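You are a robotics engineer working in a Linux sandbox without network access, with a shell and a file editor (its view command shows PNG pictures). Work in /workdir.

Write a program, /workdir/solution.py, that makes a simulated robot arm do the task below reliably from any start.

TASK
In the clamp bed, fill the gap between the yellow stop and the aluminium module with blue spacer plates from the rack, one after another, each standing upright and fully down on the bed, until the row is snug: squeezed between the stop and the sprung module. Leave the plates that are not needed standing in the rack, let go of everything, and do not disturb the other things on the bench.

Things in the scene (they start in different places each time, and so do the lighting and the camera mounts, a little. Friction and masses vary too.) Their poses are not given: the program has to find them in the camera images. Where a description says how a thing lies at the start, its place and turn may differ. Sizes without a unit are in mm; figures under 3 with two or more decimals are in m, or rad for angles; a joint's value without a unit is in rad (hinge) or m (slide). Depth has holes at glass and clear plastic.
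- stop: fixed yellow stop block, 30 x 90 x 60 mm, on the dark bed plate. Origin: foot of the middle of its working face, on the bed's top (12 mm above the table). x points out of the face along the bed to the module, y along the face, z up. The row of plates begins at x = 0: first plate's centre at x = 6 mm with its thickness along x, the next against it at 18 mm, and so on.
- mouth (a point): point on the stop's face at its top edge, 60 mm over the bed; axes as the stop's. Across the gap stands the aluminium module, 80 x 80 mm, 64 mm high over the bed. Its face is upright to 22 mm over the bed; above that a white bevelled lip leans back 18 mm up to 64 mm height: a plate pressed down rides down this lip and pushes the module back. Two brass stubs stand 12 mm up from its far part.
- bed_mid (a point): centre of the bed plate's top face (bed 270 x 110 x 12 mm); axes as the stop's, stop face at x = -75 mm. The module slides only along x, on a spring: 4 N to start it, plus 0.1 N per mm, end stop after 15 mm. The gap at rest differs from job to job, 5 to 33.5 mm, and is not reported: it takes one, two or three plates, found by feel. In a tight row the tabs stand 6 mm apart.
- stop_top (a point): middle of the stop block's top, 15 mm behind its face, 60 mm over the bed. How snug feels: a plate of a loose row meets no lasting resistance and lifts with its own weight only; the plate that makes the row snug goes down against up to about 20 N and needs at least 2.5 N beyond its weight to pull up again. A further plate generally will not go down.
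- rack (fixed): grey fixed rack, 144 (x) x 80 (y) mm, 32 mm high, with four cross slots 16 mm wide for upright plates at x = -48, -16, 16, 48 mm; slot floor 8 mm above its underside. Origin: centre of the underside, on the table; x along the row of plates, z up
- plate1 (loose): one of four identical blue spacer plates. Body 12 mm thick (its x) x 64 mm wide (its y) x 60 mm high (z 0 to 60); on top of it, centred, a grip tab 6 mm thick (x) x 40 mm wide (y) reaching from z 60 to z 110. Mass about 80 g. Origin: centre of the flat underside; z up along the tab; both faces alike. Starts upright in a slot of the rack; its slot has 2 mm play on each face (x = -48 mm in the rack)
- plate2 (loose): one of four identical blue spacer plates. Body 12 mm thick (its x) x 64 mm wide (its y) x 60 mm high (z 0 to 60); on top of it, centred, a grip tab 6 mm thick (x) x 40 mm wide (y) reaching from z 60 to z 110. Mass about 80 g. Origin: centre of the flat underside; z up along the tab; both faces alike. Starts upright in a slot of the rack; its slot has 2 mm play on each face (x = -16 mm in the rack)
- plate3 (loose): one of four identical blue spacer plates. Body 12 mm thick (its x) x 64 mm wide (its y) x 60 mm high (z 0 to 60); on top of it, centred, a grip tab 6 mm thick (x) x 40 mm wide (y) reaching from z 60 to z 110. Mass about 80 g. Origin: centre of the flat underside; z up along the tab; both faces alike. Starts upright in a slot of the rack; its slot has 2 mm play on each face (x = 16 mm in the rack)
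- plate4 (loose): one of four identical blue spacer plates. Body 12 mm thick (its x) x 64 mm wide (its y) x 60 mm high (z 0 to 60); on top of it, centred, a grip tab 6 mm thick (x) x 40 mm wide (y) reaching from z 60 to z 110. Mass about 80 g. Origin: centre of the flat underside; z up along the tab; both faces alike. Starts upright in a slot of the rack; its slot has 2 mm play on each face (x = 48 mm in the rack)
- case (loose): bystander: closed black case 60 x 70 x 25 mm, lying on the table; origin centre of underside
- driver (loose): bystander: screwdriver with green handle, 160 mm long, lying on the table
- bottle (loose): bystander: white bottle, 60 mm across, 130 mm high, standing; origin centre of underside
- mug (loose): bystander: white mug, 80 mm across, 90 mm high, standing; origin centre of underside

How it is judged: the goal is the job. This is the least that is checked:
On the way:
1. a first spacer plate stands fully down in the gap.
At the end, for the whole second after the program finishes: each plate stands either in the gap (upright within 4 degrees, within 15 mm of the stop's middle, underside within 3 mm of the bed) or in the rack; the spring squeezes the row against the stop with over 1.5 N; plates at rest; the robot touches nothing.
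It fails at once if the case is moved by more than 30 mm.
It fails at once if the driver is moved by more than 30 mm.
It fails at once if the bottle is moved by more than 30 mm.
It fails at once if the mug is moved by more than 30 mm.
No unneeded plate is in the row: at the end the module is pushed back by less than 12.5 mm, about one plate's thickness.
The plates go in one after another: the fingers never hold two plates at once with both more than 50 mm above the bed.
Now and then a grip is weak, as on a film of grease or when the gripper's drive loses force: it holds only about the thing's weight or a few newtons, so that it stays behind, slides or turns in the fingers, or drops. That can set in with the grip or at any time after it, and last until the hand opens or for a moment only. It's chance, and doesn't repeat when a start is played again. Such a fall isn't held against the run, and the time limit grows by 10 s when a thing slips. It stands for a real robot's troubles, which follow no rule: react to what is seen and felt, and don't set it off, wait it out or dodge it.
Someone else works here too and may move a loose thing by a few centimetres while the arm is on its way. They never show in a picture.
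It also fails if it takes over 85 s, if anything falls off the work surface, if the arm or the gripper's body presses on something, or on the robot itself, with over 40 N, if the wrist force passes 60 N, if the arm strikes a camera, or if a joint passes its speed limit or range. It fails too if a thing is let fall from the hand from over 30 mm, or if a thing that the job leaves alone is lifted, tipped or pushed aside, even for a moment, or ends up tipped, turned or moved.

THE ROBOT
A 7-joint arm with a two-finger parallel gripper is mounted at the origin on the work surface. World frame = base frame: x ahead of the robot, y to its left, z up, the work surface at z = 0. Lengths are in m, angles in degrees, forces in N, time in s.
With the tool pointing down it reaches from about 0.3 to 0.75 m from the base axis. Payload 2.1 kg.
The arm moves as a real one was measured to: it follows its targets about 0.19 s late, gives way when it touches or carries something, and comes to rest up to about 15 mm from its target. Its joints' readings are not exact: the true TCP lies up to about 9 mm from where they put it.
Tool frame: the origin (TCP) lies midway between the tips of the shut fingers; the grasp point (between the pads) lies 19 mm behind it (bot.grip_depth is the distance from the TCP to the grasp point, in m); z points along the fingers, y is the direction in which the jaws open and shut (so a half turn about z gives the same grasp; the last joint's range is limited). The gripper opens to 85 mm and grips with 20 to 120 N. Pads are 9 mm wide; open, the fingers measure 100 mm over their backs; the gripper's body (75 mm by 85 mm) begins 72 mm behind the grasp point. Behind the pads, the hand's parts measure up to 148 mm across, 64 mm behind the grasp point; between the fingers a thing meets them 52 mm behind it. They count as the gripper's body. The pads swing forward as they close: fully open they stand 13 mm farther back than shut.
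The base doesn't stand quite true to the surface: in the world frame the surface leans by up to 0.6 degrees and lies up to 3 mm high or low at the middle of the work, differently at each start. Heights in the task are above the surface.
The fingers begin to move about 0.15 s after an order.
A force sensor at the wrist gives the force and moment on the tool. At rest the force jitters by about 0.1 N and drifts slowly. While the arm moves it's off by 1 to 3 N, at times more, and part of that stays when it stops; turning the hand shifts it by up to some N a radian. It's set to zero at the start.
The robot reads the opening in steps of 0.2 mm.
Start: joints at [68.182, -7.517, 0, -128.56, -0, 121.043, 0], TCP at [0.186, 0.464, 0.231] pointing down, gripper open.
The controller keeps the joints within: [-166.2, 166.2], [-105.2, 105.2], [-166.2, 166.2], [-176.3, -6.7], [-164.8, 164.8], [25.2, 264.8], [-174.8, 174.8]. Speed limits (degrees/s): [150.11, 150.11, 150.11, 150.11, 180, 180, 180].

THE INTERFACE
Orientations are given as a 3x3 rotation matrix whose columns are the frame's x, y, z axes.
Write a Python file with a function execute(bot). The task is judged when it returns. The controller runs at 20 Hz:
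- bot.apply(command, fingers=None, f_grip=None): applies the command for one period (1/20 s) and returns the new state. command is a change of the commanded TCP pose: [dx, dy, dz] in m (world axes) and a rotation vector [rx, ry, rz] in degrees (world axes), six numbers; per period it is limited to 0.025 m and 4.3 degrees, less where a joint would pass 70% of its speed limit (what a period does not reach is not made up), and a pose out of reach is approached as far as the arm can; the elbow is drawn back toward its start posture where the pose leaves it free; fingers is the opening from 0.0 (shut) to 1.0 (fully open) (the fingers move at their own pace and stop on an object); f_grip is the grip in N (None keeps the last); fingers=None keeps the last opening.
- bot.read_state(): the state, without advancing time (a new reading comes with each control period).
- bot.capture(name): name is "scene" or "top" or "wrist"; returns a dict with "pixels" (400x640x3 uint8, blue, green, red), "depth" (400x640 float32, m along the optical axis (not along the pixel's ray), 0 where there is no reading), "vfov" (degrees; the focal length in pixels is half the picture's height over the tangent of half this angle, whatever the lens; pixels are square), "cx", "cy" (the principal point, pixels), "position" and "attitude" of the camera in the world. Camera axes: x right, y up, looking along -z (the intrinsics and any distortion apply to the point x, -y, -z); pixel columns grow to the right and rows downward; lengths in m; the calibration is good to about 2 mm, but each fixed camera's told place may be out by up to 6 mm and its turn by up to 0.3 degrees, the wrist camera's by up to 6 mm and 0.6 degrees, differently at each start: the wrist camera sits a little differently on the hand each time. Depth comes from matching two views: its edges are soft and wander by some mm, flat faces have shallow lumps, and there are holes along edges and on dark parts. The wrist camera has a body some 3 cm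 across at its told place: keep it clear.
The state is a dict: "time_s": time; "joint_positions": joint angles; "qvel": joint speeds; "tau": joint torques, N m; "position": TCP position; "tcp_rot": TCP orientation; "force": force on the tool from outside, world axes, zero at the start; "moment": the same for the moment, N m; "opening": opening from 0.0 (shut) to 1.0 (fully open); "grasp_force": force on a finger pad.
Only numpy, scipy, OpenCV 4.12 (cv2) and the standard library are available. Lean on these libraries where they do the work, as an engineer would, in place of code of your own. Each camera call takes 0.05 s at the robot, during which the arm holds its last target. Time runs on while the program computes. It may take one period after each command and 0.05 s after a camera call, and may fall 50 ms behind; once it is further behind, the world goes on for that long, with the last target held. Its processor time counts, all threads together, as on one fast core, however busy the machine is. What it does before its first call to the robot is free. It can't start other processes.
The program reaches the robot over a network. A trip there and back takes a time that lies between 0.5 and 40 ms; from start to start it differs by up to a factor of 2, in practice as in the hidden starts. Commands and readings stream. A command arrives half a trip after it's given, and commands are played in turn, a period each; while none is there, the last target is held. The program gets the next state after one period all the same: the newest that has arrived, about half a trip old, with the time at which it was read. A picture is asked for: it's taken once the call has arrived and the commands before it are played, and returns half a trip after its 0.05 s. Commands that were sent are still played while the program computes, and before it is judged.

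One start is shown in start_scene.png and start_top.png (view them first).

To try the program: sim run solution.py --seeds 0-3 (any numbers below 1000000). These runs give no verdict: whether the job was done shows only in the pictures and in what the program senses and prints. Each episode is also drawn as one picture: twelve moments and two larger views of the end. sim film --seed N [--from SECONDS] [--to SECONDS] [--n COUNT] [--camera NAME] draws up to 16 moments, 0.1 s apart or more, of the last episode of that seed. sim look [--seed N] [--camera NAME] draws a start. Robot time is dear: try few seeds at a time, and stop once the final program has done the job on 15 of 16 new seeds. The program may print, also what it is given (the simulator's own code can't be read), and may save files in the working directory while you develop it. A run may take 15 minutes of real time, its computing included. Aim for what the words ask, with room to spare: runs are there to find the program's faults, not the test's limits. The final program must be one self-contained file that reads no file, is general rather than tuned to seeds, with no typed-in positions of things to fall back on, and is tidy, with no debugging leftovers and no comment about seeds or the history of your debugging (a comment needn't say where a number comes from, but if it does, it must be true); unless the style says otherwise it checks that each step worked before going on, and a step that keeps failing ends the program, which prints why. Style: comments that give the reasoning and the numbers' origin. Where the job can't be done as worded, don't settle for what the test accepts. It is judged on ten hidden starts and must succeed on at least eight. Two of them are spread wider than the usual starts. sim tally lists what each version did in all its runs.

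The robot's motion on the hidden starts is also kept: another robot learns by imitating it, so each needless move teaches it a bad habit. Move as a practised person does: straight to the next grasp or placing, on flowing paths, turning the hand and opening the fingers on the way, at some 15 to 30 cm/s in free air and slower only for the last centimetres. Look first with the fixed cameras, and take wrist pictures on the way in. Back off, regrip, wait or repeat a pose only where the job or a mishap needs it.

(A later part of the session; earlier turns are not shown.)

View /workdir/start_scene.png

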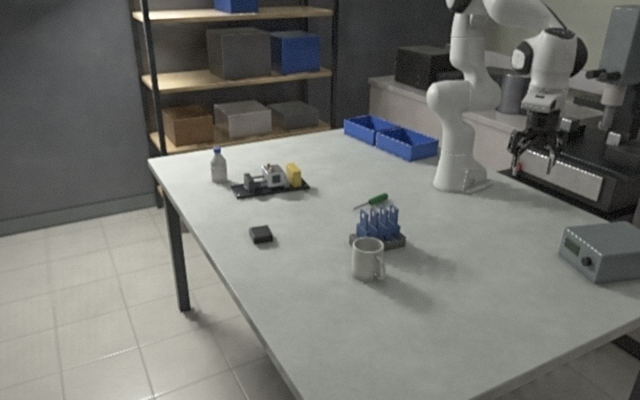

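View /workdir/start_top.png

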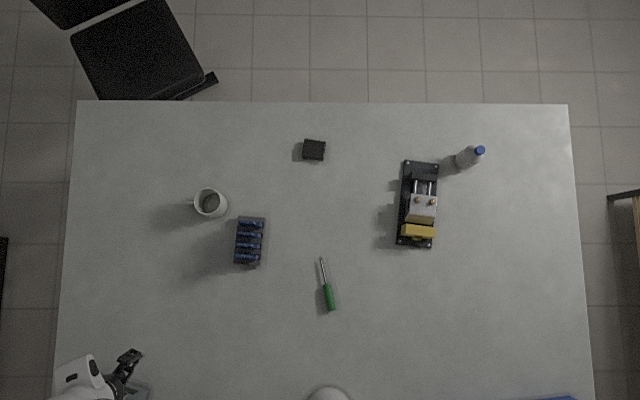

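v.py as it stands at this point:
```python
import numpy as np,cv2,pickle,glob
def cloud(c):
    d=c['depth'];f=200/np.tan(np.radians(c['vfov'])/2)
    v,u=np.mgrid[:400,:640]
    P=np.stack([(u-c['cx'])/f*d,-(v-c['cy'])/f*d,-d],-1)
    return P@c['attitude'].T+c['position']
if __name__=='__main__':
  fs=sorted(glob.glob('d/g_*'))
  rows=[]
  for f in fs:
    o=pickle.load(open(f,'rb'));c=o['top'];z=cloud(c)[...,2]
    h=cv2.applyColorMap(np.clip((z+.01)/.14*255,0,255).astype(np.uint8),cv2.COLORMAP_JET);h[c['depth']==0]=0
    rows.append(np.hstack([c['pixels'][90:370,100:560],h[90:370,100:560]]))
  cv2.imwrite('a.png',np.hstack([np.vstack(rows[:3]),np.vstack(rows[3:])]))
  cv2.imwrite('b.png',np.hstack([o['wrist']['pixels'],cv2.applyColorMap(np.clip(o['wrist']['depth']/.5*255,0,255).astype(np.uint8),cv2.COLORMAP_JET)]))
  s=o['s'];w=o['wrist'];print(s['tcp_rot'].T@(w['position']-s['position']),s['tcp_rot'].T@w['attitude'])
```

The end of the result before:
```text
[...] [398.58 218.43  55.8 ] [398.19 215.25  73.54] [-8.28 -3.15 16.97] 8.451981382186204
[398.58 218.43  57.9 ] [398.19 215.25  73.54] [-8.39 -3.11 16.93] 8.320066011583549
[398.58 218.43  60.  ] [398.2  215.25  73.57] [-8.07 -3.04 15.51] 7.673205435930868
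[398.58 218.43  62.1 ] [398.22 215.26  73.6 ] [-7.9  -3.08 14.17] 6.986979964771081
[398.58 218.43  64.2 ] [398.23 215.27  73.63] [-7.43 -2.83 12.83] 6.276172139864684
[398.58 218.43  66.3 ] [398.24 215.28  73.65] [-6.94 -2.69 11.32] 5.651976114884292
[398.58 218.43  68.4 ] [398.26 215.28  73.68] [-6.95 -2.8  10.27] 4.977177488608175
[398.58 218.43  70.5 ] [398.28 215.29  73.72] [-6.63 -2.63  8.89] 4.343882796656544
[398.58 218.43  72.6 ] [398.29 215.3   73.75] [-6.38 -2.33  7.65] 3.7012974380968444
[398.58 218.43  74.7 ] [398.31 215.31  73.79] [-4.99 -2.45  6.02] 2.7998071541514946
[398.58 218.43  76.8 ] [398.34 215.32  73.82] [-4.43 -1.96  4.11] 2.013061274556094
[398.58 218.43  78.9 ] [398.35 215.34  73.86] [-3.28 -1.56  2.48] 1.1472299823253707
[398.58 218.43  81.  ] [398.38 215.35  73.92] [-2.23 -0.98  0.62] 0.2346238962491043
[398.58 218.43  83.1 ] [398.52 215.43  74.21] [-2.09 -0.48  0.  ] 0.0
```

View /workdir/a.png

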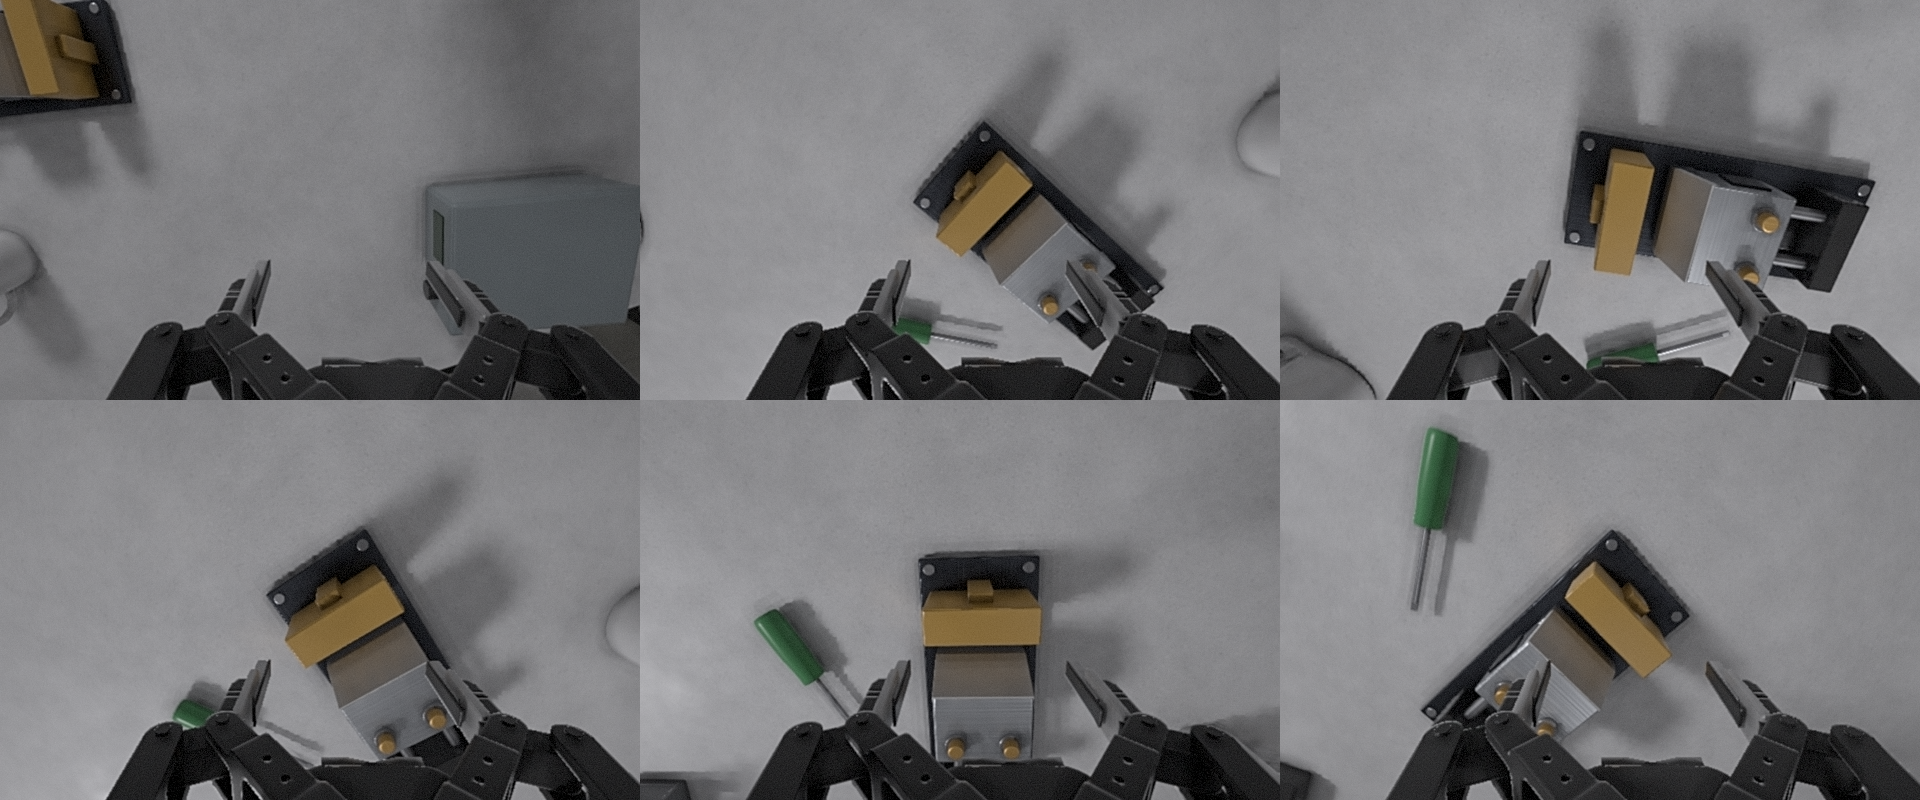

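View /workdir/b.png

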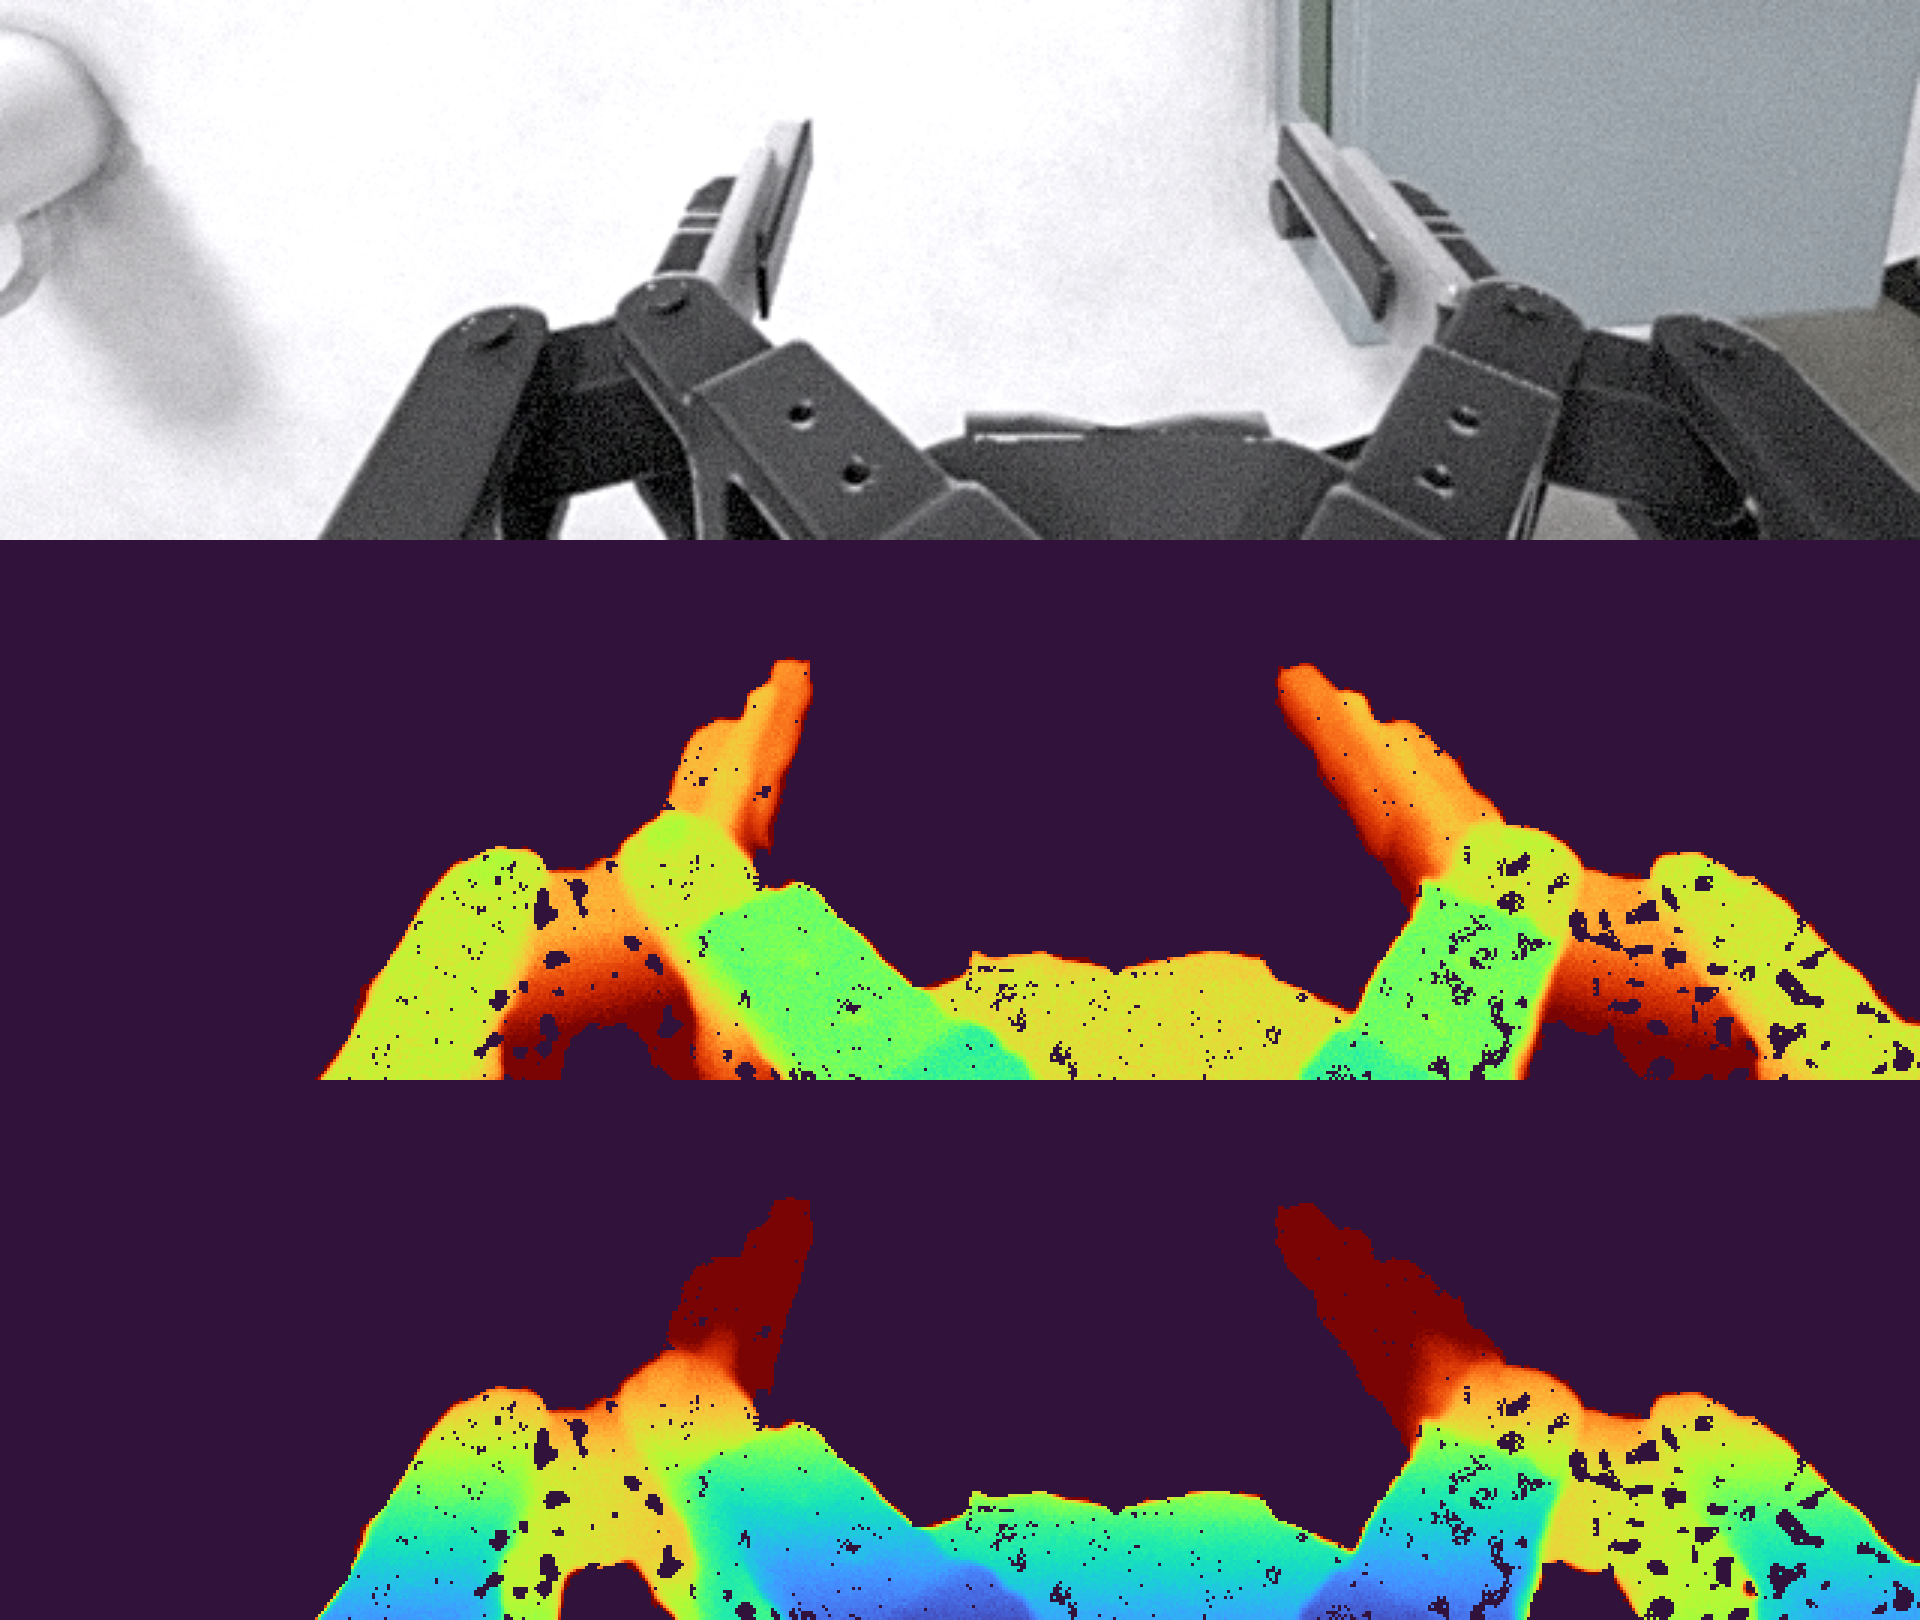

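```bash
cd /workdir; cat > t6.py <<'E'
from v import *
np.set_printoptions(precision=2,suppress=True,linewidth=200)
L=[]
for f in sorted(glob.glob('d/g_*')):
    o=pickle.load(open(f,'rb'));L.append((o['wrist'],o['s']))
for f in sorted(glob.glob('d/s_*'))+glob.glob('d/c_*'):
    log,caps=pickle.load(open(f,'rb'));L.append(caps[1][1:])
for c,s in L:
    P=((cloud(c)-s['position'])@s['tcp_rot'])[c['depth']>0]*1e3
    Q=P[(P[:,2]<-26)&(P[:,2]>-50)&(abs(P[:,0])<22)&(abs(P[:,1])<65)]
    l,r=Q[Q[:,1]<0],Q[Q[:,1]>0]
    x=(np.percentile(l[:,0],15)+np.percentile(r[:,0],15))/2;y=(np.percentile(l[:,1],95)+np.percentile(r[:,1],5))/2
    q=P-[x+8,y,0]
    m=(abs(q[:,0]+2)<4)&(abs(abs(q[:,1])-59)<4)&(abs(q[:,2]+84)<14)
    print(np.array([x,y,np.median(q[m&(q[:,1]<0),2]),np.median(q[m&(q[:,1]>0),2])]),m.sum())
# half-turn
pts={}
for n,c,s in caps:
    if n in 'ABM':
        P=cloud(c);hsv=cv2.cvtColor(c['pixels'],cv2.COLOR_BGR2HSV);Y=(hsv[...,0]>12)&(hsv[...,0]<35)&(hsv[...,1]>110)&(c['depth']>0)
        Y&=np.linalg.norm(P[...,:2]-s['position'][:2],axis=-1)<.06
        z=np.median(P[Y&(P[...,2]>.068)][:,2]);Y&=P[...,2]>z-.003
        R=P[Y]-c['position'];Q=c['position']+R*((z-c['position'][2])/R[:,2:])
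        (cx,cy),wh,a=cv2.minAreaRect((Q[:,:2]*1e3).astype(np.float32));print(n,cx,cy,wh,a,z);pts[n]=(np.array([cx,cy]),s['tcp_rot'][:2,:2])
A=np.vstack([np.c_[np.eye(2),R] for p,R in pts.values()]);b=np.concatenate([p for p,R in pts.values()]);k=np.linalg.lstsq(A,b,rcond=None)[0];print(k,A@k-b)
E
python3 t6.py
```

```text
[ -8.03   0.34 -87.9  -89.06] 966
[ -4.45  -1.52 -87.08 -88.57] 959
[ -5.39   4.57 -86.92 -87.63] 1049
[ -3.19  -0.34 -85.61 -85.35] 1121
[ -9.14   0.46 -81.3  -81.67] 1187
[-12.05  -1.02 -83.7  -83.73] 1194
[ -4.43  -1.52 -87.2  -88.48] 1179
[ -5.31   4.56 -87.02 -87.58] 977
[ -3.16  -0.42 -85.67 -85.16] 1102
A 398.9661560058594 213.781005859375 (86.65507507324219, 28.696393966674805) 73.42784881591797 0.07419353802360992
M 439.202880859375 159.06362915039062 (81.82795715332031, 211.7090301513672) 32.73908615112305 0.07393516008721471
B 399.97222900390625 219.50225830078125 (88.15792846679688, 27.89837074279785) 73.65223693847656 0.07393830203259162
[407.48 203.58  15.11   9.54] [ -2.64 -24.15 -20.19  30.87  22.83  -6.72]
```

```bash
cd /workdir; cat > solution.py <<'E'
"""Fill the clamp bed's gap with spacer plates until the row is snug.

Plan: the top camera finds the rack and the bed roughly. Wrist pictures taken on the way in
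give the plate, the plate in the fingers, the stop and the gap. All of those come from one
camera at close range, so the errors of its mount and of the joints largely cancel. Each plate
is held by the edges of its tab (there is no room for a finger between the tabs of a row),
lowered through the middle of the mouth, laid against the row and pressed onto the bed.

Units are m, N, s and rad. Poses are 4x4 matrices. "Task" marks figures from the task's text,
"measured" those taken from trials with this arm.
"""
from collections import deque

import cv2
import numpy as np
from scipy.spatial.transform import Rotation

cv2.setNumThreads(1)

# Geometry (task).
THICK, BODY_W, BODY_H = 0.012, 0.064, 0.060
TAB_T, TAB_W, PLATE_H = 0.006, 0.040, 0.110
STOP_D, STOP_W, STOP_H = 0.030, 0.090, 0.060
BED_H, SLOT_FLOOR = 0.012, 0.008
LIP_FOOT, LIP_SLOPE = 0.022, 18 / 42
MAX_PLATES = 3
STROKE = 0.085
DT, LAG = 0.05, 0.19

# The TCP goes 4 mm above the plate's shoulders. That puts the whole pad on the tab, and
# a plate that slides up in the fingers is still pushed home by the fingertips.
GRIP_HEIGHT = BODY_H + 0.004
GRIP_FORCE = 70.0       # well above the 20 N of pressing, even at a friction of 0.3
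OPEN = 0.062            # 11 mm of room on each side of the tab
FAST, NEAR, PRESS = 0.27, 0.12, 0.04    # m/s: free air, next to things, in the gap
TURN_RATE = np.radians(60)              # the controller allows 86 degrees/s (task)
ATTEMPTS = 4
UP = np.array([0.0, 0.0, 1.0])


class Failure(Exception):
    """The job cannot go on."""


class Mishap(Exception):
    """A step went wrong in a way that a fresh look and a new grasp may mend."""


# ---------------------------------------------------------------- poses

def pose(position=(0, 0, 0), rot=np.eye(3)):
    T = np.eye(4)
    T[:3, :3], T[:3, 3] = rot, position
    return T


def unit(v):
    return v / np.linalg.norm(v)


def axes(x, z):
    """Rotation with the given z axis and its x axis as near to x as possible."""
    z = unit(z)
    x = unit(x - z * (x @ z))
    return np.column_stack([x, np.cross(z, x), z])


def turned(rotvec):
    return Rotation.from_rotvec(rotvec).as_matrix()


def turn_between(A, B):
    """World rotation vector that takes the attitude of A to that of B."""
    return Rotation.from_matrix(B[:3, :3] @ A[:3, :3].T).as_rotvec()


def shifted(T, offset):
    return pose(T[:3, 3] + offset, T[:3, :3])


def local(T, points):
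    return (points - T[:3, 3]) @ T[:3, :3]


def lean(T, up=UP):
    return np.arccos(np.clip(T[:3, 2] @ up, -1, 1))


GRASP = pose((0, 0, GRIP_HEIGHT), np.diag([1.0, -1.0, -1.0]))   # the tool in the plate's frame


# ---------------------------------------------------------------- pictures

def within(q, x, y, z):
    return ((q[..., 0] > x[0]) & (q[..., 0] < x[1]) & (q[..., 1] > y[0]) & (q[..., 1] < y[1])
            & (q[..., 2] > z[0]) & (q[..., 2] < z[1]))


def robust_fit(A, b, tolerances):
    """Least squares that drops points beyond each of the shrinking tolerances in turn."""
    keep = np.ones(len(b), bool)
    for tolerance in tolerances:
        k = np.linalg.lstsq(A[keep], b[keep], rcond=None)[0]
        keep = np.abs(A @ k - b) < tolerance
    return np.linalg.lstsq(A[keep], b[keep], rcond=None)[0], keep


def densest(values, half_width):
    """Middle of the densest cluster of values, and a mask of its members."""
    ordered = np.sort(values)
    counts = np.searchsorted(ordered, ordered + 2 * half_width) - np.arange(len(ordered))
    members = np.abs(values - ordered[counts.argmax()] - half_width) <= half_width
    return float(np.median(values[members])), members


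class View:
    """A picture as world points and colour masks, with the table's plane fitted to it."""

    def __init__(self, shot, correction=np.zeros(3)):
        self.pixels, depth = shot["pixels"], shot["depth"]
        self.camera = pose(shot["position"] + correction, shot["attitude"])
        rows, cols = depth.shape
        self.focal = rows / 2 / np.tan(np.radians(shot["vfov"]) / 2)
        self.centre = np.array([shot["cx"], shot["cy"]])
        u = ((np.arange(cols) - shot["cx"]) / self.focal).astype(np.float32)
        v = ((np.arange(rows) - shot["cy"]) / self.focal).astype(np.float32)
        depth = np.where(depth > 0, depth, np.float32(np.nan))
        rays = cv2.merge([u * depth, -v[:, None] * depth, -depth])
        self.points = cv2.transform(rays, self.camera[:3])

        # Measured hues: stop 19 to 24, plates 110 to 112; both have a saturation over 90.
        hsv = cv2.cvtColor(cv2.blur(self.pixels, (3, 3)), cv2.COLOR_BGR2HSV)
        self.yellow = cv2.inRange(hsv, (10, 75, 35), (38, 255, 255)) > 0
        self.blue = cv2.inRange(hsv, (98, 55, 12), (128, 255, 255)) > 0

        # Most of what lies near z = 0 is table. Its normal is "up" as this camera sees it,
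        # which takes the base's lean and the camera's tilt out of all later fits.
        p = self.points[::8, ::8].reshape(-1, 3)
        p = p[np.abs(p[:, 2]) < 0.025].astype(float)
        k, _ = robust_fit(np.c_[p[:, :2], np.ones(len(p))], p[:, 2], (0.010, 0.005, 0.003))
        self.up = unit(np.array([-k[0], -k[1], 1.0]))
        self.table = k
        self.height = cv2.transform(self.points, np.array([[-k[0], -k[1], 1, -k[2]]]))

    def project(self, points):
        q = local(self.camera, points)
        return self.centre + self.focal * q[..., :2] * (1, -1) / -q[..., 2:]

    def around(self, T, x, y, z, mask=None):
        """The points inside a box of frame T, in that frame."""
        corners = np.array(np.meshgrid(x, y, z)).reshape(3, -1).T @ T[:3, :3].T + T[:3, 3]
        uv = self.project(corners)
        (u0, v0), (u1, v1) = np.clip([uv.min(0), uv.max(0) + 1], 0, 10000).astype(int)
        window = np.s_[v0:v1, u0:u1]
        p = self.points[window].reshape(-1, 3) if mask is None else self.points[window][mask[window]]
        q = local(T, p)
        return q[within(q, x, y, z)]

    def blobs(self, mask, least, bridge=1):
        """Index pairs of the mask's connected pieces, joined across `bridge` pixels."""
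        grown = cv2.dilate(mask.astype(np.uint8), np.ones((bridge, bridge), np.uint8))
        _, labels = cv2.connectedComponents(grown)
        rows, cols = np.nonzero(mask)
        labels = labels[rows, cols]
        return [(rows[labels == i], cols[labels == i])
                for i in np.flatnonzero(np.bincount(labels) >= least)]


def footprint(points):
    """Centre, long direction, length and width of points seen from above."""
    xy = points[:, :2].astype(float)
    directions = np.linalg.eigh(np.cov(xy.T))[1]
    low, high = np.percentile(xy @ directions, [1, 99], axis=0)
    width, length = high - low
    return np.r_[directions @ (low + high) / 2, 0], np.r_[directions[:, 1], 0], length, width


def find_bed_and_rack(view):
    """Rough frames of the stop and of the rack from the top camera, or None."""
    reach = np.hypot(view.points[..., 0], view.points[..., 1])
    stops, racks = [], []
    for blob in view.blobs(view.yellow & (view.height > 0.05) & (view.height < 0.095), 60):
        centre, long, length, width = footprint(view.points[blob])
        if 0.06 < length < 0.12 and width < 0.06 and 0.25 < np.median(reach[blob]) < 0.85:
            # The module's top, 64 mm over the bed, shows on which side the gap is.
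            sides = [pose(centre + BED_H * UP, axes(s * np.cross(long, UP), UP)) for s in (1, -1)]
            seen = [len(view.around(T, (0.04, 0.13), (-0.04, 0.04), (0.045, 0.09))) for T in sides]
            stops.append((max(seen), sides[np.argmax(seen)] @ pose((STOP_D / 2, 0, 0))))
    if not stops:
        return None
    stop = max(stops, key=lambda s: s[0])[1]
    for blob in view.blobs(view.blue & (view.height > 0.03) & (view.height < 0.13), 80, bridge=7):
        centre, long, length, width = footprint(view.points[blob])
        # Four plates cover 108 x 64 mm; the bottle's cap is smaller and the bins are larger.
        if 0.08 < length < 0.16 and 0.03 < width < 0.10 and 0.25 < np.median(reach[blob]) < 0.85:
            along = long if long @ stop[:3, 0] > 0 else -long
            racks.append((np.percentile(view.height[blob], 90), pose(centre, axes(along, UP))))
    return (stop, max(racks, key=lambda r: r[0])[1]) if racks else None


def camera_offset(view, tool):
    """How far the wrist camera misplaces things, in tool axes, from the fully open fingers.

    Measured with a half turn over the stop and a touch on it: the fingers' near sides lie at
    x = -6.3 mm, and the backs of their lowest links at z = -86.3 mm. The pads are symmetric in y.
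    """
    pads = [view.around(tool, (-0.022, 0.022), y, (-0.050, -0.026))
            for y in ((-0.065, -0.02), (0.02, 0.065))]
    if min(map(len, pads)) < 50:
        raise Failure("the wrist camera does not see the fingers")
    x = np.mean([np.percentile(q[:, 0], 15) for q in pads]) + 0.0063
    y = (np.percentile(pads[0][:, 1], 95) + np.percentile(pads[1][:, 1], 5)) / 2
    links = [view.around(tool @ pose((x, y + side, 0)), (-0.0043, 0.0037), (-0.004, 0.004),
                         (-0.100, -0.072)) for side in (-0.059, 0.059)]
    z = np.median(np.vstack(links)[:, 2]) + 0.0863
    return np.array([x, y, z])


def fit_stop(view, guess):
    """The stop's frame from a wrist picture, or None.

    Depth gives the height of its top. Depth edges wander, so the edges come from the colours,
    sampled on a 0.5 mm grid laid on that top.
    """
    T = pose(guess[:3, 3], axes(guess[:3, 0], view.up))
    q = view.around(T, (-0.06, 0.025), (-0.075, 0.075), (0.04, 0.085), view.yellow)
    if len(q) < 400:
        return None
    top, members = densest(q[:, 2], 0.0015)
    centre, long, length, _ = footprint(q[members])
    if not 0.075 < length < 0.105:
        return None
    ahead = np.cross(long, UP) * np.sign(long[1])
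    T = T @ pose(centre + (top - STOP_H) * UP, axes(ahead, UP)) @ pose((STOP_D / 2, 0, 0))

    step = 0.0005
    xs, ys = np.arange(-0.026, 0.010, step), np.arange(-0.056, 0.056, step)
    grid = np.stack([*np.meshgrid(xs, ys, indexing="ij"), np.full((len(xs), len(ys)), STOP_H)], -1)
    uv = view.project(grid @ T[:3, :3].T + T[:3, 3]).astype(np.float32)
    patch = cv2.remap(view.pixels, uv, None, cv2.INTER_LINEAR).astype(np.float32)
    yellowness = cv2.GaussianBlur((patch[..., 1] + patch[..., 2]) / 2 - patch[..., 0], (0, 0), 1.2)

    near_face, inner = xs > -0.007, np.abs(ys) < 0.040
    fall = -np.gradient(yellowness, axis=0)[near_face][:, inner]
    (x, slope), keep = robust_fit(np.c_[np.ones(inner.sum()), ys[inner]],
                                  xs[near_face][fall.argmax(0)], (0.003, 0.0015, 0.0008))
    if keep.mean() < 0.5:
        return None
    rise = np.gradient(yellowness[xs < -0.006].mean(0))
    y = (ys[rise.argmax()] + ys[rise.argmin()]) / 2
    return T @ pose((x, y, 0), turned(-slope * UP))


def measure_gap(view, stop):
    """Distance from the stop to the module's upright face, from its bevelled lip, or None."""
    q = view.around(stop, (0.002, 0.075), (-0.037, 0.037), (0.028, 0.058), ~view.blue)
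    if len(q) < 60:
        return None
    gap, members = densest(q[:, 0] - (q[:, 2] - LIP_FOOT) * LIP_SLOPE, 0.001)
    return gap if members.sum() >= 60 and members.mean() > 0.4 else None


def tab_top(view, plate, below, above):
    """How far the tab's top lies above where the pose `plate` puts it, or None."""
    q = view.around(plate, (-0.002, 0.002), (-0.014, 0.014), (PLATE_H - below, PLATE_H + above))
    if len(q) < 20:
        return None
    z = q[:, 2]
    return float(np.median(z[z > np.percentile(z, 90) - 0.003])) - PLATE_H


def fit_face(view, T, slack):
    """Refine a plate's pose with the face it turns to the camera (its -x side), or None."""
    for tolerance in (slack, 0.0025):
        # Both boxes keep 6 mm from the edges, where depth is soft.
        tab = view.around(T, (-TAB_T / 2 - tolerance, -TAB_T / 2 + tolerance),
                          (-0.014, 0.014), (BODY_H + 0.006, PLATE_H - 0.006))
        body = view.around(T, (-THICK / 2 - tolerance, -THICK / 2 + tolerance),
                           (-0.026, 0.026), (0.034, BODY_H - 0.006))
        if len(tab) < 60:
            return None
        q = np.vstack([tab + (TAB_T / 2, 0, 0), body + (THICK / 2, 0, 0)])
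        (x, by_y, by_z), keep = robust_fit(np.c_[np.ones(len(q)), q[:, 1:]], q[:, 0],
                                           (0.003, 0.0015, 0.001))
        if keep.sum() < 60:
            return None
        T = T @ pose((x, 0, 0), turned((0, by_z, -by_y)))
    return T


def standing_plates(view, frame, x, y):
    """Poses of the plates whose tabs stand inside a rectangle of `frame`, by rising x."""
    plates = []
    # Tab tops are 110 mm over the table, 118 in the rack and 122 on the bed.
    for blob in view.blobs((view.height > 0.103) & (view.height < 0.130), 40):
        p = view.points[blob]
        top = np.percentile(p[:, 2], 90)
        p = p[p[:, 2] > top - 0.004]
        if len(p) < 20 or view.blue[blob].mean() < 0.15:
            continue
        centre, long, length, width = footprint(p)
        if not (0.030 < length < 0.052 and width < 0.012
                and within(local(frame, centre + top * UP), x, y, (-1, 1))):
            continue
        ahead = np.cross(long, UP)
        T = pose(centre + top * UP, axes(ahead * np.sign(ahead @ frame[:3, 0]), view.up))
        plates.append(T @ pose((0, 0, -PLATE_H)))
    return sorted(plates, key=lambda T: local(frame, T[:3, 3])[0])


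def held_plate(view, tool):
    """The pose of the plate between the fingers, in the tool's frame, or None."""
    T = tool @ np.linalg.inv(GRASP)
    q = view.around(T, (-0.03, 0.03), (-0.012, 0.012), (BODY_H + 0.002, PLATE_H + 0.012))
    if len(q) < 30:
        return None
    # The highest thing between the pads is the tab's top: it shows how far the plate has slid.
    top = np.percentile(q[:, 2], 95)
    x = np.median(q[q[:, 2] > top - 0.003, 0])
    T = fit_face(view, T @ pose((x, 0, top - PLATE_H)), 0.008)
    rise = None if T is None else tab_top(view, T, 0.008, 0.008)
    return None if rise is None else np.linalg.inv(tool) @ T @ pose((0, 0, rise))


# ---------------------------------------------------------------- motion

class Arm:
    """Streams smooth motion. A lead point runs along the path; the reference is its running
    mean, which rounds corners and lets one move flow into the next; a slow integral term
    takes out the offset at which the arm would come to rest."""

    WINDOW = np.hanning(11)[1:-1] / np.hanning(11).sum()    # 0.45 s
    GAIN = 2.5      # 1/s; leaves about 55 degrees of phase margin with the arm's lag

    def __init__(self, bot):
        self.bot = bot
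        self.state = bot.read_state()
        self.command = self.tool
        self.bias = np.zeros(6)
        self.error = np.zeros(6)
        self.trim = True
        self.holding = False
        self.fingers = 1.0
        self.history = deque(maxlen=12)
        self.restart(self.tool)

    @property
    def tool(self):
        return pose(self.state["position"], self.state["tcp_rot"])

    @property
    def opening(self):
        return self.state["opening"] * STROKE

    @property
    def force(self):
        return np.asarray(self.state["force"])

    def restart(self, T):
        """Drop the path that is still to be played and carry on from T."""
        self.lead = T
        self.trail = deque([T] * len(self.WINDOW), maxlen=len(self.WINDOW))

    def step(self):
        self.trail.append(self.lead)
        reference = np.tensordot(self.WINDOW, np.array(self.trail), 1)
        reference[:3, :3] = axes(reference[:3, 0], reference[:3, 2])
        self.history.append((self.state["time_s"], reference))

        target = pose(reference[:3, 3] + self.bias[:3], turned(self.bias[3:]) @ reference[:3, :3])
        move, turn = target[:3, 3] - self.command[:3, 3], turn_between(self.command, target)
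        # Stay inside the controller's limits, so that self.command remains its true target.
        move *= min(1, 0.024 / max(np.linalg.norm(move), 1e-9))
        turn *= min(1, np.radians(4) / max(np.linalg.norm(turn), 1e-9))
        self.command = pose(self.command[:3, 3] + move, turned(turn) @ self.command[:3, :3])
        self.state = self.bot.apply(np.r_[move, np.degrees(turn)], self.fingers, GRIP_FORCE)

        times = np.array([t for t, _ in self.history])
        due = self.history[np.abs(times + LAG - self.state["time_s"]).argmin()][1]
        self.error = np.r_[due[:3, 3] - self.state["position"], turn_between(self.tool, due)]
        if self.trim:
            # In fast motion the error is mostly lag, which must not be integrated.
            speed = (reference[:3, 3] - due[:3, 3]) / LAG
            spin = np.linalg.norm(turn_between(due, reference)) / LAG
            weight = np.full(6, np.exp(-(speed[:2] @ speed[:2]) / 0.05 ** 2 - (spin / 0.2) ** 2))
            weight[2] *= np.exp(-(speed[2] / 0.03) ** 2)
            limit = np.r_[[0.02] * 3, [0.06] * 3]
            self.bias = np.clip(self.bias + self.GAIN * DT * weight * self.error, -limit, limit)
        if self.holding and self.opening < self.holding - 0.006:
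            self.holding = False
            raise Mishap("the plate left the fingers")

    def advance(self, goal, speed):
        """One period towards the goal. True once the lead point is there."""
        move, turn = goal[:3, 3] - self.lead[:3, 3], turn_between(self.lead, goal)
        periods = max(np.linalg.norm(move) / speed, np.linalg.norm(turn) / TURN_RATE, DT) / DT
        self.lead = pose(self.lead[:3, 3] + move / periods, turned(turn / periods) @ self.lead[:3, :3])
        self.step()
        return periods <= 1

    def glide(self, goal, speed):
        while not self.advance(goal, speed):
            pass

    def arch(self, goal, rise, fall):
        """A Bezier curve that leaves upwards and arrives downwards, turning the hand on the way."""
        start, turn = self.lead, turn_between(self.lead, goal)
        a, b = start[:3, 3], goal[:3, 3]
        t = np.linspace(0, 1, 200)[:, None]
        curve = ((1 - t) ** 3 * a + 3 * t * (1 - t) ** 2 * (a + rise * UP)
                 + 3 * t ** 2 * (1 - t) * (b + fall * UP) + t ** 3 * b)
        share = (3 * t ** 2 - 2 * t ** 3).ravel()
        spans = np.maximum(np.linalg.norm(np.diff(curve, axis=0), axis=1) / FAST,
                           np.diff(share) * np.linalg.norm(turn) / TURN_RATE)
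        clock = np.r_[0, np.cumsum(spans)]
        for now in np.linspace(0, clock[-1], int(np.ceil(clock[-1] / DT)) + 1)[1:]:
            self.lead = pose([np.interp(now, clock, c) for c in curve.T],
                             turned(turn * np.interp(now, clock, share)) @ start[:3, :3])
            self.step()

    def until(self, condition, timeout):
        """Let the arm follow on until the condition holds. False if the time ran out."""
        for _ in range(round(timeout / DT)):
            if condition():
                return True
            self.step()
        return condition()

    def off(self, goal):
        """Where the TCP is, in the goal's frame."""
        return local(goal, self.state["position"])


# ---------------------------------------------------------------- the job

class Job:
    def __init__(self, bot):
        self.bot, self.arm = bot, Arm(bot)
        shot, tool = bot.capture("wrist"), self.arm.tool
        self.mount = np.linalg.inv(tool) @ pose(shot["position"], shot["attitude"])
        self.offset = camera_offset(View(shot), tool)
        for _ in range(ATTEMPTS):
            found = find_bed_and_rack(View(bot.capture("top")))
            if found:
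                break
        else:
            raise Failure("the top camera does not show the stop and the rack")
        self.stop, self.rack = found
        self.next_plate = self.rack @ pose((-0.048, 0, SLOT_FLOOR))
        self.placed = 0
        self.gap = None

    def look(self):
        """A wrist picture, and the tool's pose at the moment it was taken."""
        shot = self.bot.capture("wrist")
        tool = pose(shot["position"], shot["attitude"]) @ np.linalg.inv(self.mount)
        return View(shot, -tool[:3, :3] @ self.offset), tool

    def say(self, text):
        print(f"{self.arm.state['time_s']:5.1f} s: {text}")

    def rack_plates(self, view):
        # The plates stand within 48 mm of the middle; the rest is room for the top camera's error.
        return standing_plates(view, self.rack, (-0.085, 0.085), (-0.07, 0.07))

    def pick(self):
        """Take the rack's plate nearest the camera, whose face no other plate hides."""
        arm = self.arm
        arm.fingers = OPEN / STROKE
        arm.arch(shifted(self.next_plate @ GRASP, 0.095 * UP), 0.06 if self.placed else 0, 0.05)
        plates = self.rack_plates(self.look()[0])
        plate = plates[0] if plates else self.next_plate
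        gate = shifted(plate @ GRASP, 0.058 * UP)       # fingertips just above the tabs
        arm.glide(gate, NEAR)
        arm.until(lambda: np.linalg.norm(arm.off(gate)[:2]) < 0.015, 1.0)
        view = self.look()[0]
        plates = self.rack_plates(view)
        if not plates:
            raise Mishap("no plate is seen in the rack")
        plate = fit_face(view, plates[0], 0.005)
        if plate is None:
            raise Mishap("the plate's face is not seen")
        grasp = plate @ GRASP
        gate = grasp @ pose((0, 0, -0.050))
        if np.abs(arm.off(gate)[:2]).max() > 0.012:
            arm.glide(gate, NEAR)
            arm.until(lambda: np.abs(arm.off(gate)[:2]).max() < 0.008, 1.0)
        arm.glide(grasp @ pose((0, 0, -0.035)), NEAR)
        arm.glide(grasp, NEAR)
        arm.until(lambda: (np.abs(arm.off(grasp)) < (0.001, 0.002, 0.002)).all(), 1.5)
        self.say(f"grasp off {arm.off(grasp) * 1e3} plate {local(self.rack, plate[:3, 3]) * 1e3} lean {np.degrees(lean(plate, view.up))}")
        arm.trim = False
        arm.fingers = 0.0
        arm.until(lambda: arm.state["grasp_force"] > 20 and arm.opening < TAB_W + 0.004, 0.8)
        if abs(arm.opening - TAB_W) > 0.004:
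            raise Mishap(f"the fingers closed to {arm.opening * 1e3:.0f} mm, not on the tab")
        arm.holding = TAB_W
        if len(plates) > 1:
            self.next_plate = plates[1]
        arm.glide(shifted(grasp, 0.090 * UP), 0.2)
        arm.trim = True
        self.check_grip(*self.look())

    def check_grip(self, view, tool):
        held = held_plate(view, tool)
        if held is None:
            raise Mishap("no plate is seen in the fingers")
        self.held = held
        self.say(f"held {(held @ GRASP)[:3, 3] * 1e3} {Rotation.from_matrix((held @ GRASP)[:3, :3]).as_rotvec(degrees=True)}")

    def check_bed(self, view):
        stop = fit_stop(view, self.stop)
        if stop is not None:
            self.say(f"stop {local(self.stop, stop[:3, 3]) * 1e3} {np.degrees(turn_between(self.stop, stop))} gap {measure_gap(view, stop)} row {[local(stop, T[:3, 3]) * 1e3 for T in standing_plates(view, stop, (0, .07), (-.04, .04))]}")
            self.stop = stop
            if self.gap is None:
                self.gap = measure_gap(view, stop)
        return stop is not None

    def over_bed(self, x, height):
        """The tool's pose that puts the held plate x past its place, at a height over the bed."""
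        return self.stop @ pose(((self.placed + 0.5) * THICK + x, 0, height)) @ np.linalg.inv(self.held)

    def plate_now(self):
        return local(self.stop, (self.arm.tool @ self.held)[:3, 3]) - ((self.placed + 0.5) * THICK, 0, 0)

    def insert(self):
        arm = self.arm
        entry = 0.0045
        arm.arch(self.over_bed(0.014, 0.105), 0.07, 0.07)
        view, tool = self.look()
        self.check_grip(view, tool)
        self.check_bed(view)
        arm.glide(self.over_bed(entry + 0.002, 0.075), 0.08)
        arm.until(lambda: abs(self.plate_now()[1]) < 0.010, 1.0)
        view, tool = self.look()
        self.check_grip(view, tool)
        if not self.check_bed(view):
            raise Failure("the stop is not seen")
        arm.glide(self.over_bed(entry, 0.069), 0.08)
        arm.until(lambda: abs(self.plate_now()[0] - entry) < 0.002 and abs(self.plate_now()[1]) < 0.004, 1.5)
        rest, drag = [arm.force], []
        x, height = entry, 0.069
        for _ in range(120):
            now = self.plate_now()
            if now[2] > 0.062:
                rest.append(arm.force)
            else:
                arm.trim = False
            push = (arm.force - np.median(rest[-5:], axis=0)) @ self.stop[:3, :3]
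            print("   ", now * 1e3, push, height * 1e3, np.degrees(turn_between(self.stop, arm.tool @ self.held)))
            if 0.005 < now[2] < 0.020:
                drag.append(push[2])
            if now[2] < 0.004 and push[2] > (np.median(drag) if drag else 0) + 4:
                break
            if push[2] > 28:
                break
            height -= DT * (0.06 if height > 0.035 else PRESS if height > 0.004 else 0.025)
            x = np.interp(height, (0.040, 0.056), (-0.001, entry))
            arm.lead = self.over_bed(x, height)
            arm.step()
        arm.restart(self.over_bed(0, now[2]))
        view, tool = self.look()
        self.say(f"drag {np.median(drag):.1f} top {tab_top(view, self.stop @ pose(((self.placed + .5) * THICK, 0, 0)), .01, .03)}")
        self.check_bed(view)
        arm.holding = False
        arm.fingers = OPEN / STROKE
        arm.until(lambda: arm.opening > TAB_W + 0.008, 0.8)
        self.placed += 1
        arm.glide(shifted(arm.lead, 0.065 * UP), 0.2)
        arm.trim = True
        return np.median(drag) > 2

    def run(self):
        while True:
            self.pick()
            snug = self.insert()
            if self.gap < self.placed * THICK:
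                break
        self.arm.glide(shifted(self.arm.lead, 0.02 * UP), 0.2)
        self.arm.until(lambda: False, 0.6)
        self.check_bed(self.look()[0])


def execute(bot):
    np.set_printoptions(precision=1, suppress=True)
    try:
        Job(bot).run()
    except (Failure, Mishap) as failure:
        print("Stopped:", failure)
E
cat > t7.py <<'E'
import pickle,glob,time
from solution import *
np.set_printoptions(precision=1,suppress=True,linewidth=200)
def d(T): return f"{T[:3,3]*1e3} yaw {np.degrees(np.arctan2(T[1,0],T[0,0])):.1f} lean {np.degrees(T[:2,2])}"
for f in sorted(glob.glob('d/g_*')):
    o=pickle.load(open(f,'rb'));t=time.time();s,r=find_bed_and_rack(View(o['top']));print(d(s),d(r),time.time()-t,camera_offset(View(o['wrist']),pose(o['s']['position'],o['s']['tcp_rot']))*1e3)
for f in sorted(glob.glob('d/s_*')):
    log,caps=pickle.load(open(f,'rb'));stop,rack=find_bed_and_rack(View(caps[0][1]));print('top',d(stop),d(rack))
    for n,c,s in caps[2:]:
        t=time.time();v=View(c);t1=time.time()-t
        if 'rack' in n:
            ps=standing_plates(v,rack,(-.085,.085),(-.07,.07));T=fit_face(v,ps[0],.005);print(n,len(ps),d(ps[0]),'|',d(T),tab_top(v,T,.008,.008),round(t1,3),round(time.time()-t,3))
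        else:
            T=fit_stop(v,stop);print(n,T is not None and (d(T),measure_gap(v,T)),round(time.time()-t,3))
E
OMP_NUM_THREADS=1 python3 t7.py
```

```text
[ 560.4 -244.4   12. ] yaw 5.6 lean [0. 0.] [458.6 210.    0. ] yaw -13.1 lean [0. 0.] 0.032819271087646484 [-1.7  0.3 -2.2]
[500.3 265.1  12. ] yaw -18.4 lean [0. 0.] [ 485.5 -192.2    0. ] yaw 14.0 lean [0. 0.] 0.017999649047851562 [ 1.9 -1.5 -1.5]
[ 573.  -206.8   12. ] yaw 16.3 lean [0. 0.] [493.9 288.6   0. ] yaw -7.7 lean [0. 0.] 0.014441490173339844 [ 0.9  4.6 -1. ]
[411.6 216.   12. ] yaw -15.8 lean [0. 0.] [ 560.2 -235.9    0. ] yaw -18.2 lean [0. 0.] 0.01723766326904297 [ 3.1 -0.3  0.8]
[475.2 276.2  12. ] yaw -15.4 lean [0. 0.] [ 519.2 -215.9    0. ] yaw -13.1 lean [0. 0.] 0.01435542106628418 [-2.8  0.5  4.5]
[ 510.9 -183.5   12. ] yaw -4.1 lean [0. 0.] [566.4 303.1   0. ] yaw -16.8 lean [0. 0.] 0.01850748062133789 [-5.8 -1.   2.5]
top [500.3 265.1  12. ] yaw -18.4 lean [0. 0.] [ 485.5 -192.2    0. ] yaw 14.0 lean [0. 0.]
rack21_mv 4 [ 446.9 -200.8   15.5] yaw 11.5 lean [-0.7  0. ] | [ 447.1 -200.8   15.6] yaw 9.8 lean [-0.9  0. ] -0.00029516585300039255 0.004 0.012
rack21 4 [ 441.9 -207.7   14. ] yaw 11.2 lean [-0.6  0.5] | [ 442.4 -207.6   14. ] yaw 10.7 lean [-0.5  0.5] -0.0006343780016294931 0.008 0.015
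rack15_mv 4 [ 441.3 -208.    13.8] yaw 10.2 lean [-0.6  0.5] | [ 442.7 -207.8   13.8] yaw 10.2 lean [-1.   0.4] -0.00040810501793124565 0.004 0.011
rack15 3 [ 441.6 -207.9   14.1] yaw 10.0 lean [-0.6  0.5] | [ 442.5 -207.7   14.1] yaw 10.5 lean [-1.3  0.4] -0.00037802477618101293 0.005 0.011
rack135_mv 3 [ 441.6 -207.7   14.1] yaw 10.3 lean [-0.6  0.5] | [ 441.9 -207.6   14.1] yaw 10.6 lean [-0.9  0.4] -0.0004876367980312518 0.004 0.011
rack135 3 [ 441.7 -207.4   14. ] yaw 10.9 lean [-0.6  0.5] | [ 441.8 -207.4   14. ] yaw 10.3 lean [-0.8  0.5] -0.0003583010089022731 0.005 0.011
bed24_mv ('[502.3 250.7  20.3] yaw -17.9 lean [-0.6  0.1]', 0.0312616061498073) 0.015
bed24 ('[507.5 257.1  20.6] yaw -18.5 lean [-0.5  0.1]', 0.03107546237697694) 0.01
bed18_mv ('[507.3 257.4  20.5] yaw -18.5 lean [-0.5  0.1]', 0.031490402135443955) 0.009
bed18 ('[507.  257.5  20.2] yaw -18.3 lean [-0.5  0.1]', 0.031523265787976006) 0.014
bed12_mv ('[506.8 257.8  20.2] yaw -18.6 lean [-0.5  0.1]', 0.03143785786096183) 0.01
bed12 ('[506.4 258.1  20. ] yaw -18.5 lean [-0.5  0.1]', 0.03178927733528555) 0.009
shut_mv ('[506.4 258.2  20. ] yaw -18.4 lean [-0.5  0.1]', 0.03173809188833468) 0.009
shut ('[506.3 258.1  20. ] yaw -18.4 lean [-0.5  0.1]', 0.031780516507439904) 0.01
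top [ 573.  -206.8   12. ] yaw 16.3 lean [0. 0.] [493.9 288.6   0. ] yaw -7.7 lean [0. 0.]
Traceback (most recent call last):
  File "/workdir/t7.py", line 12, in <module>
    ps=standing_plates(v,rack,(-.085,.085),(-.07,.07));T=fit_face(v,ps[0],.005);print(n,len(ps),d(ps[0]),'|',d(T),tab_top(v,T,.008,.008),round(t1,3),round(time.time()-t,3))
                                                                    ~~^^^
IndexError: list index out of range
```

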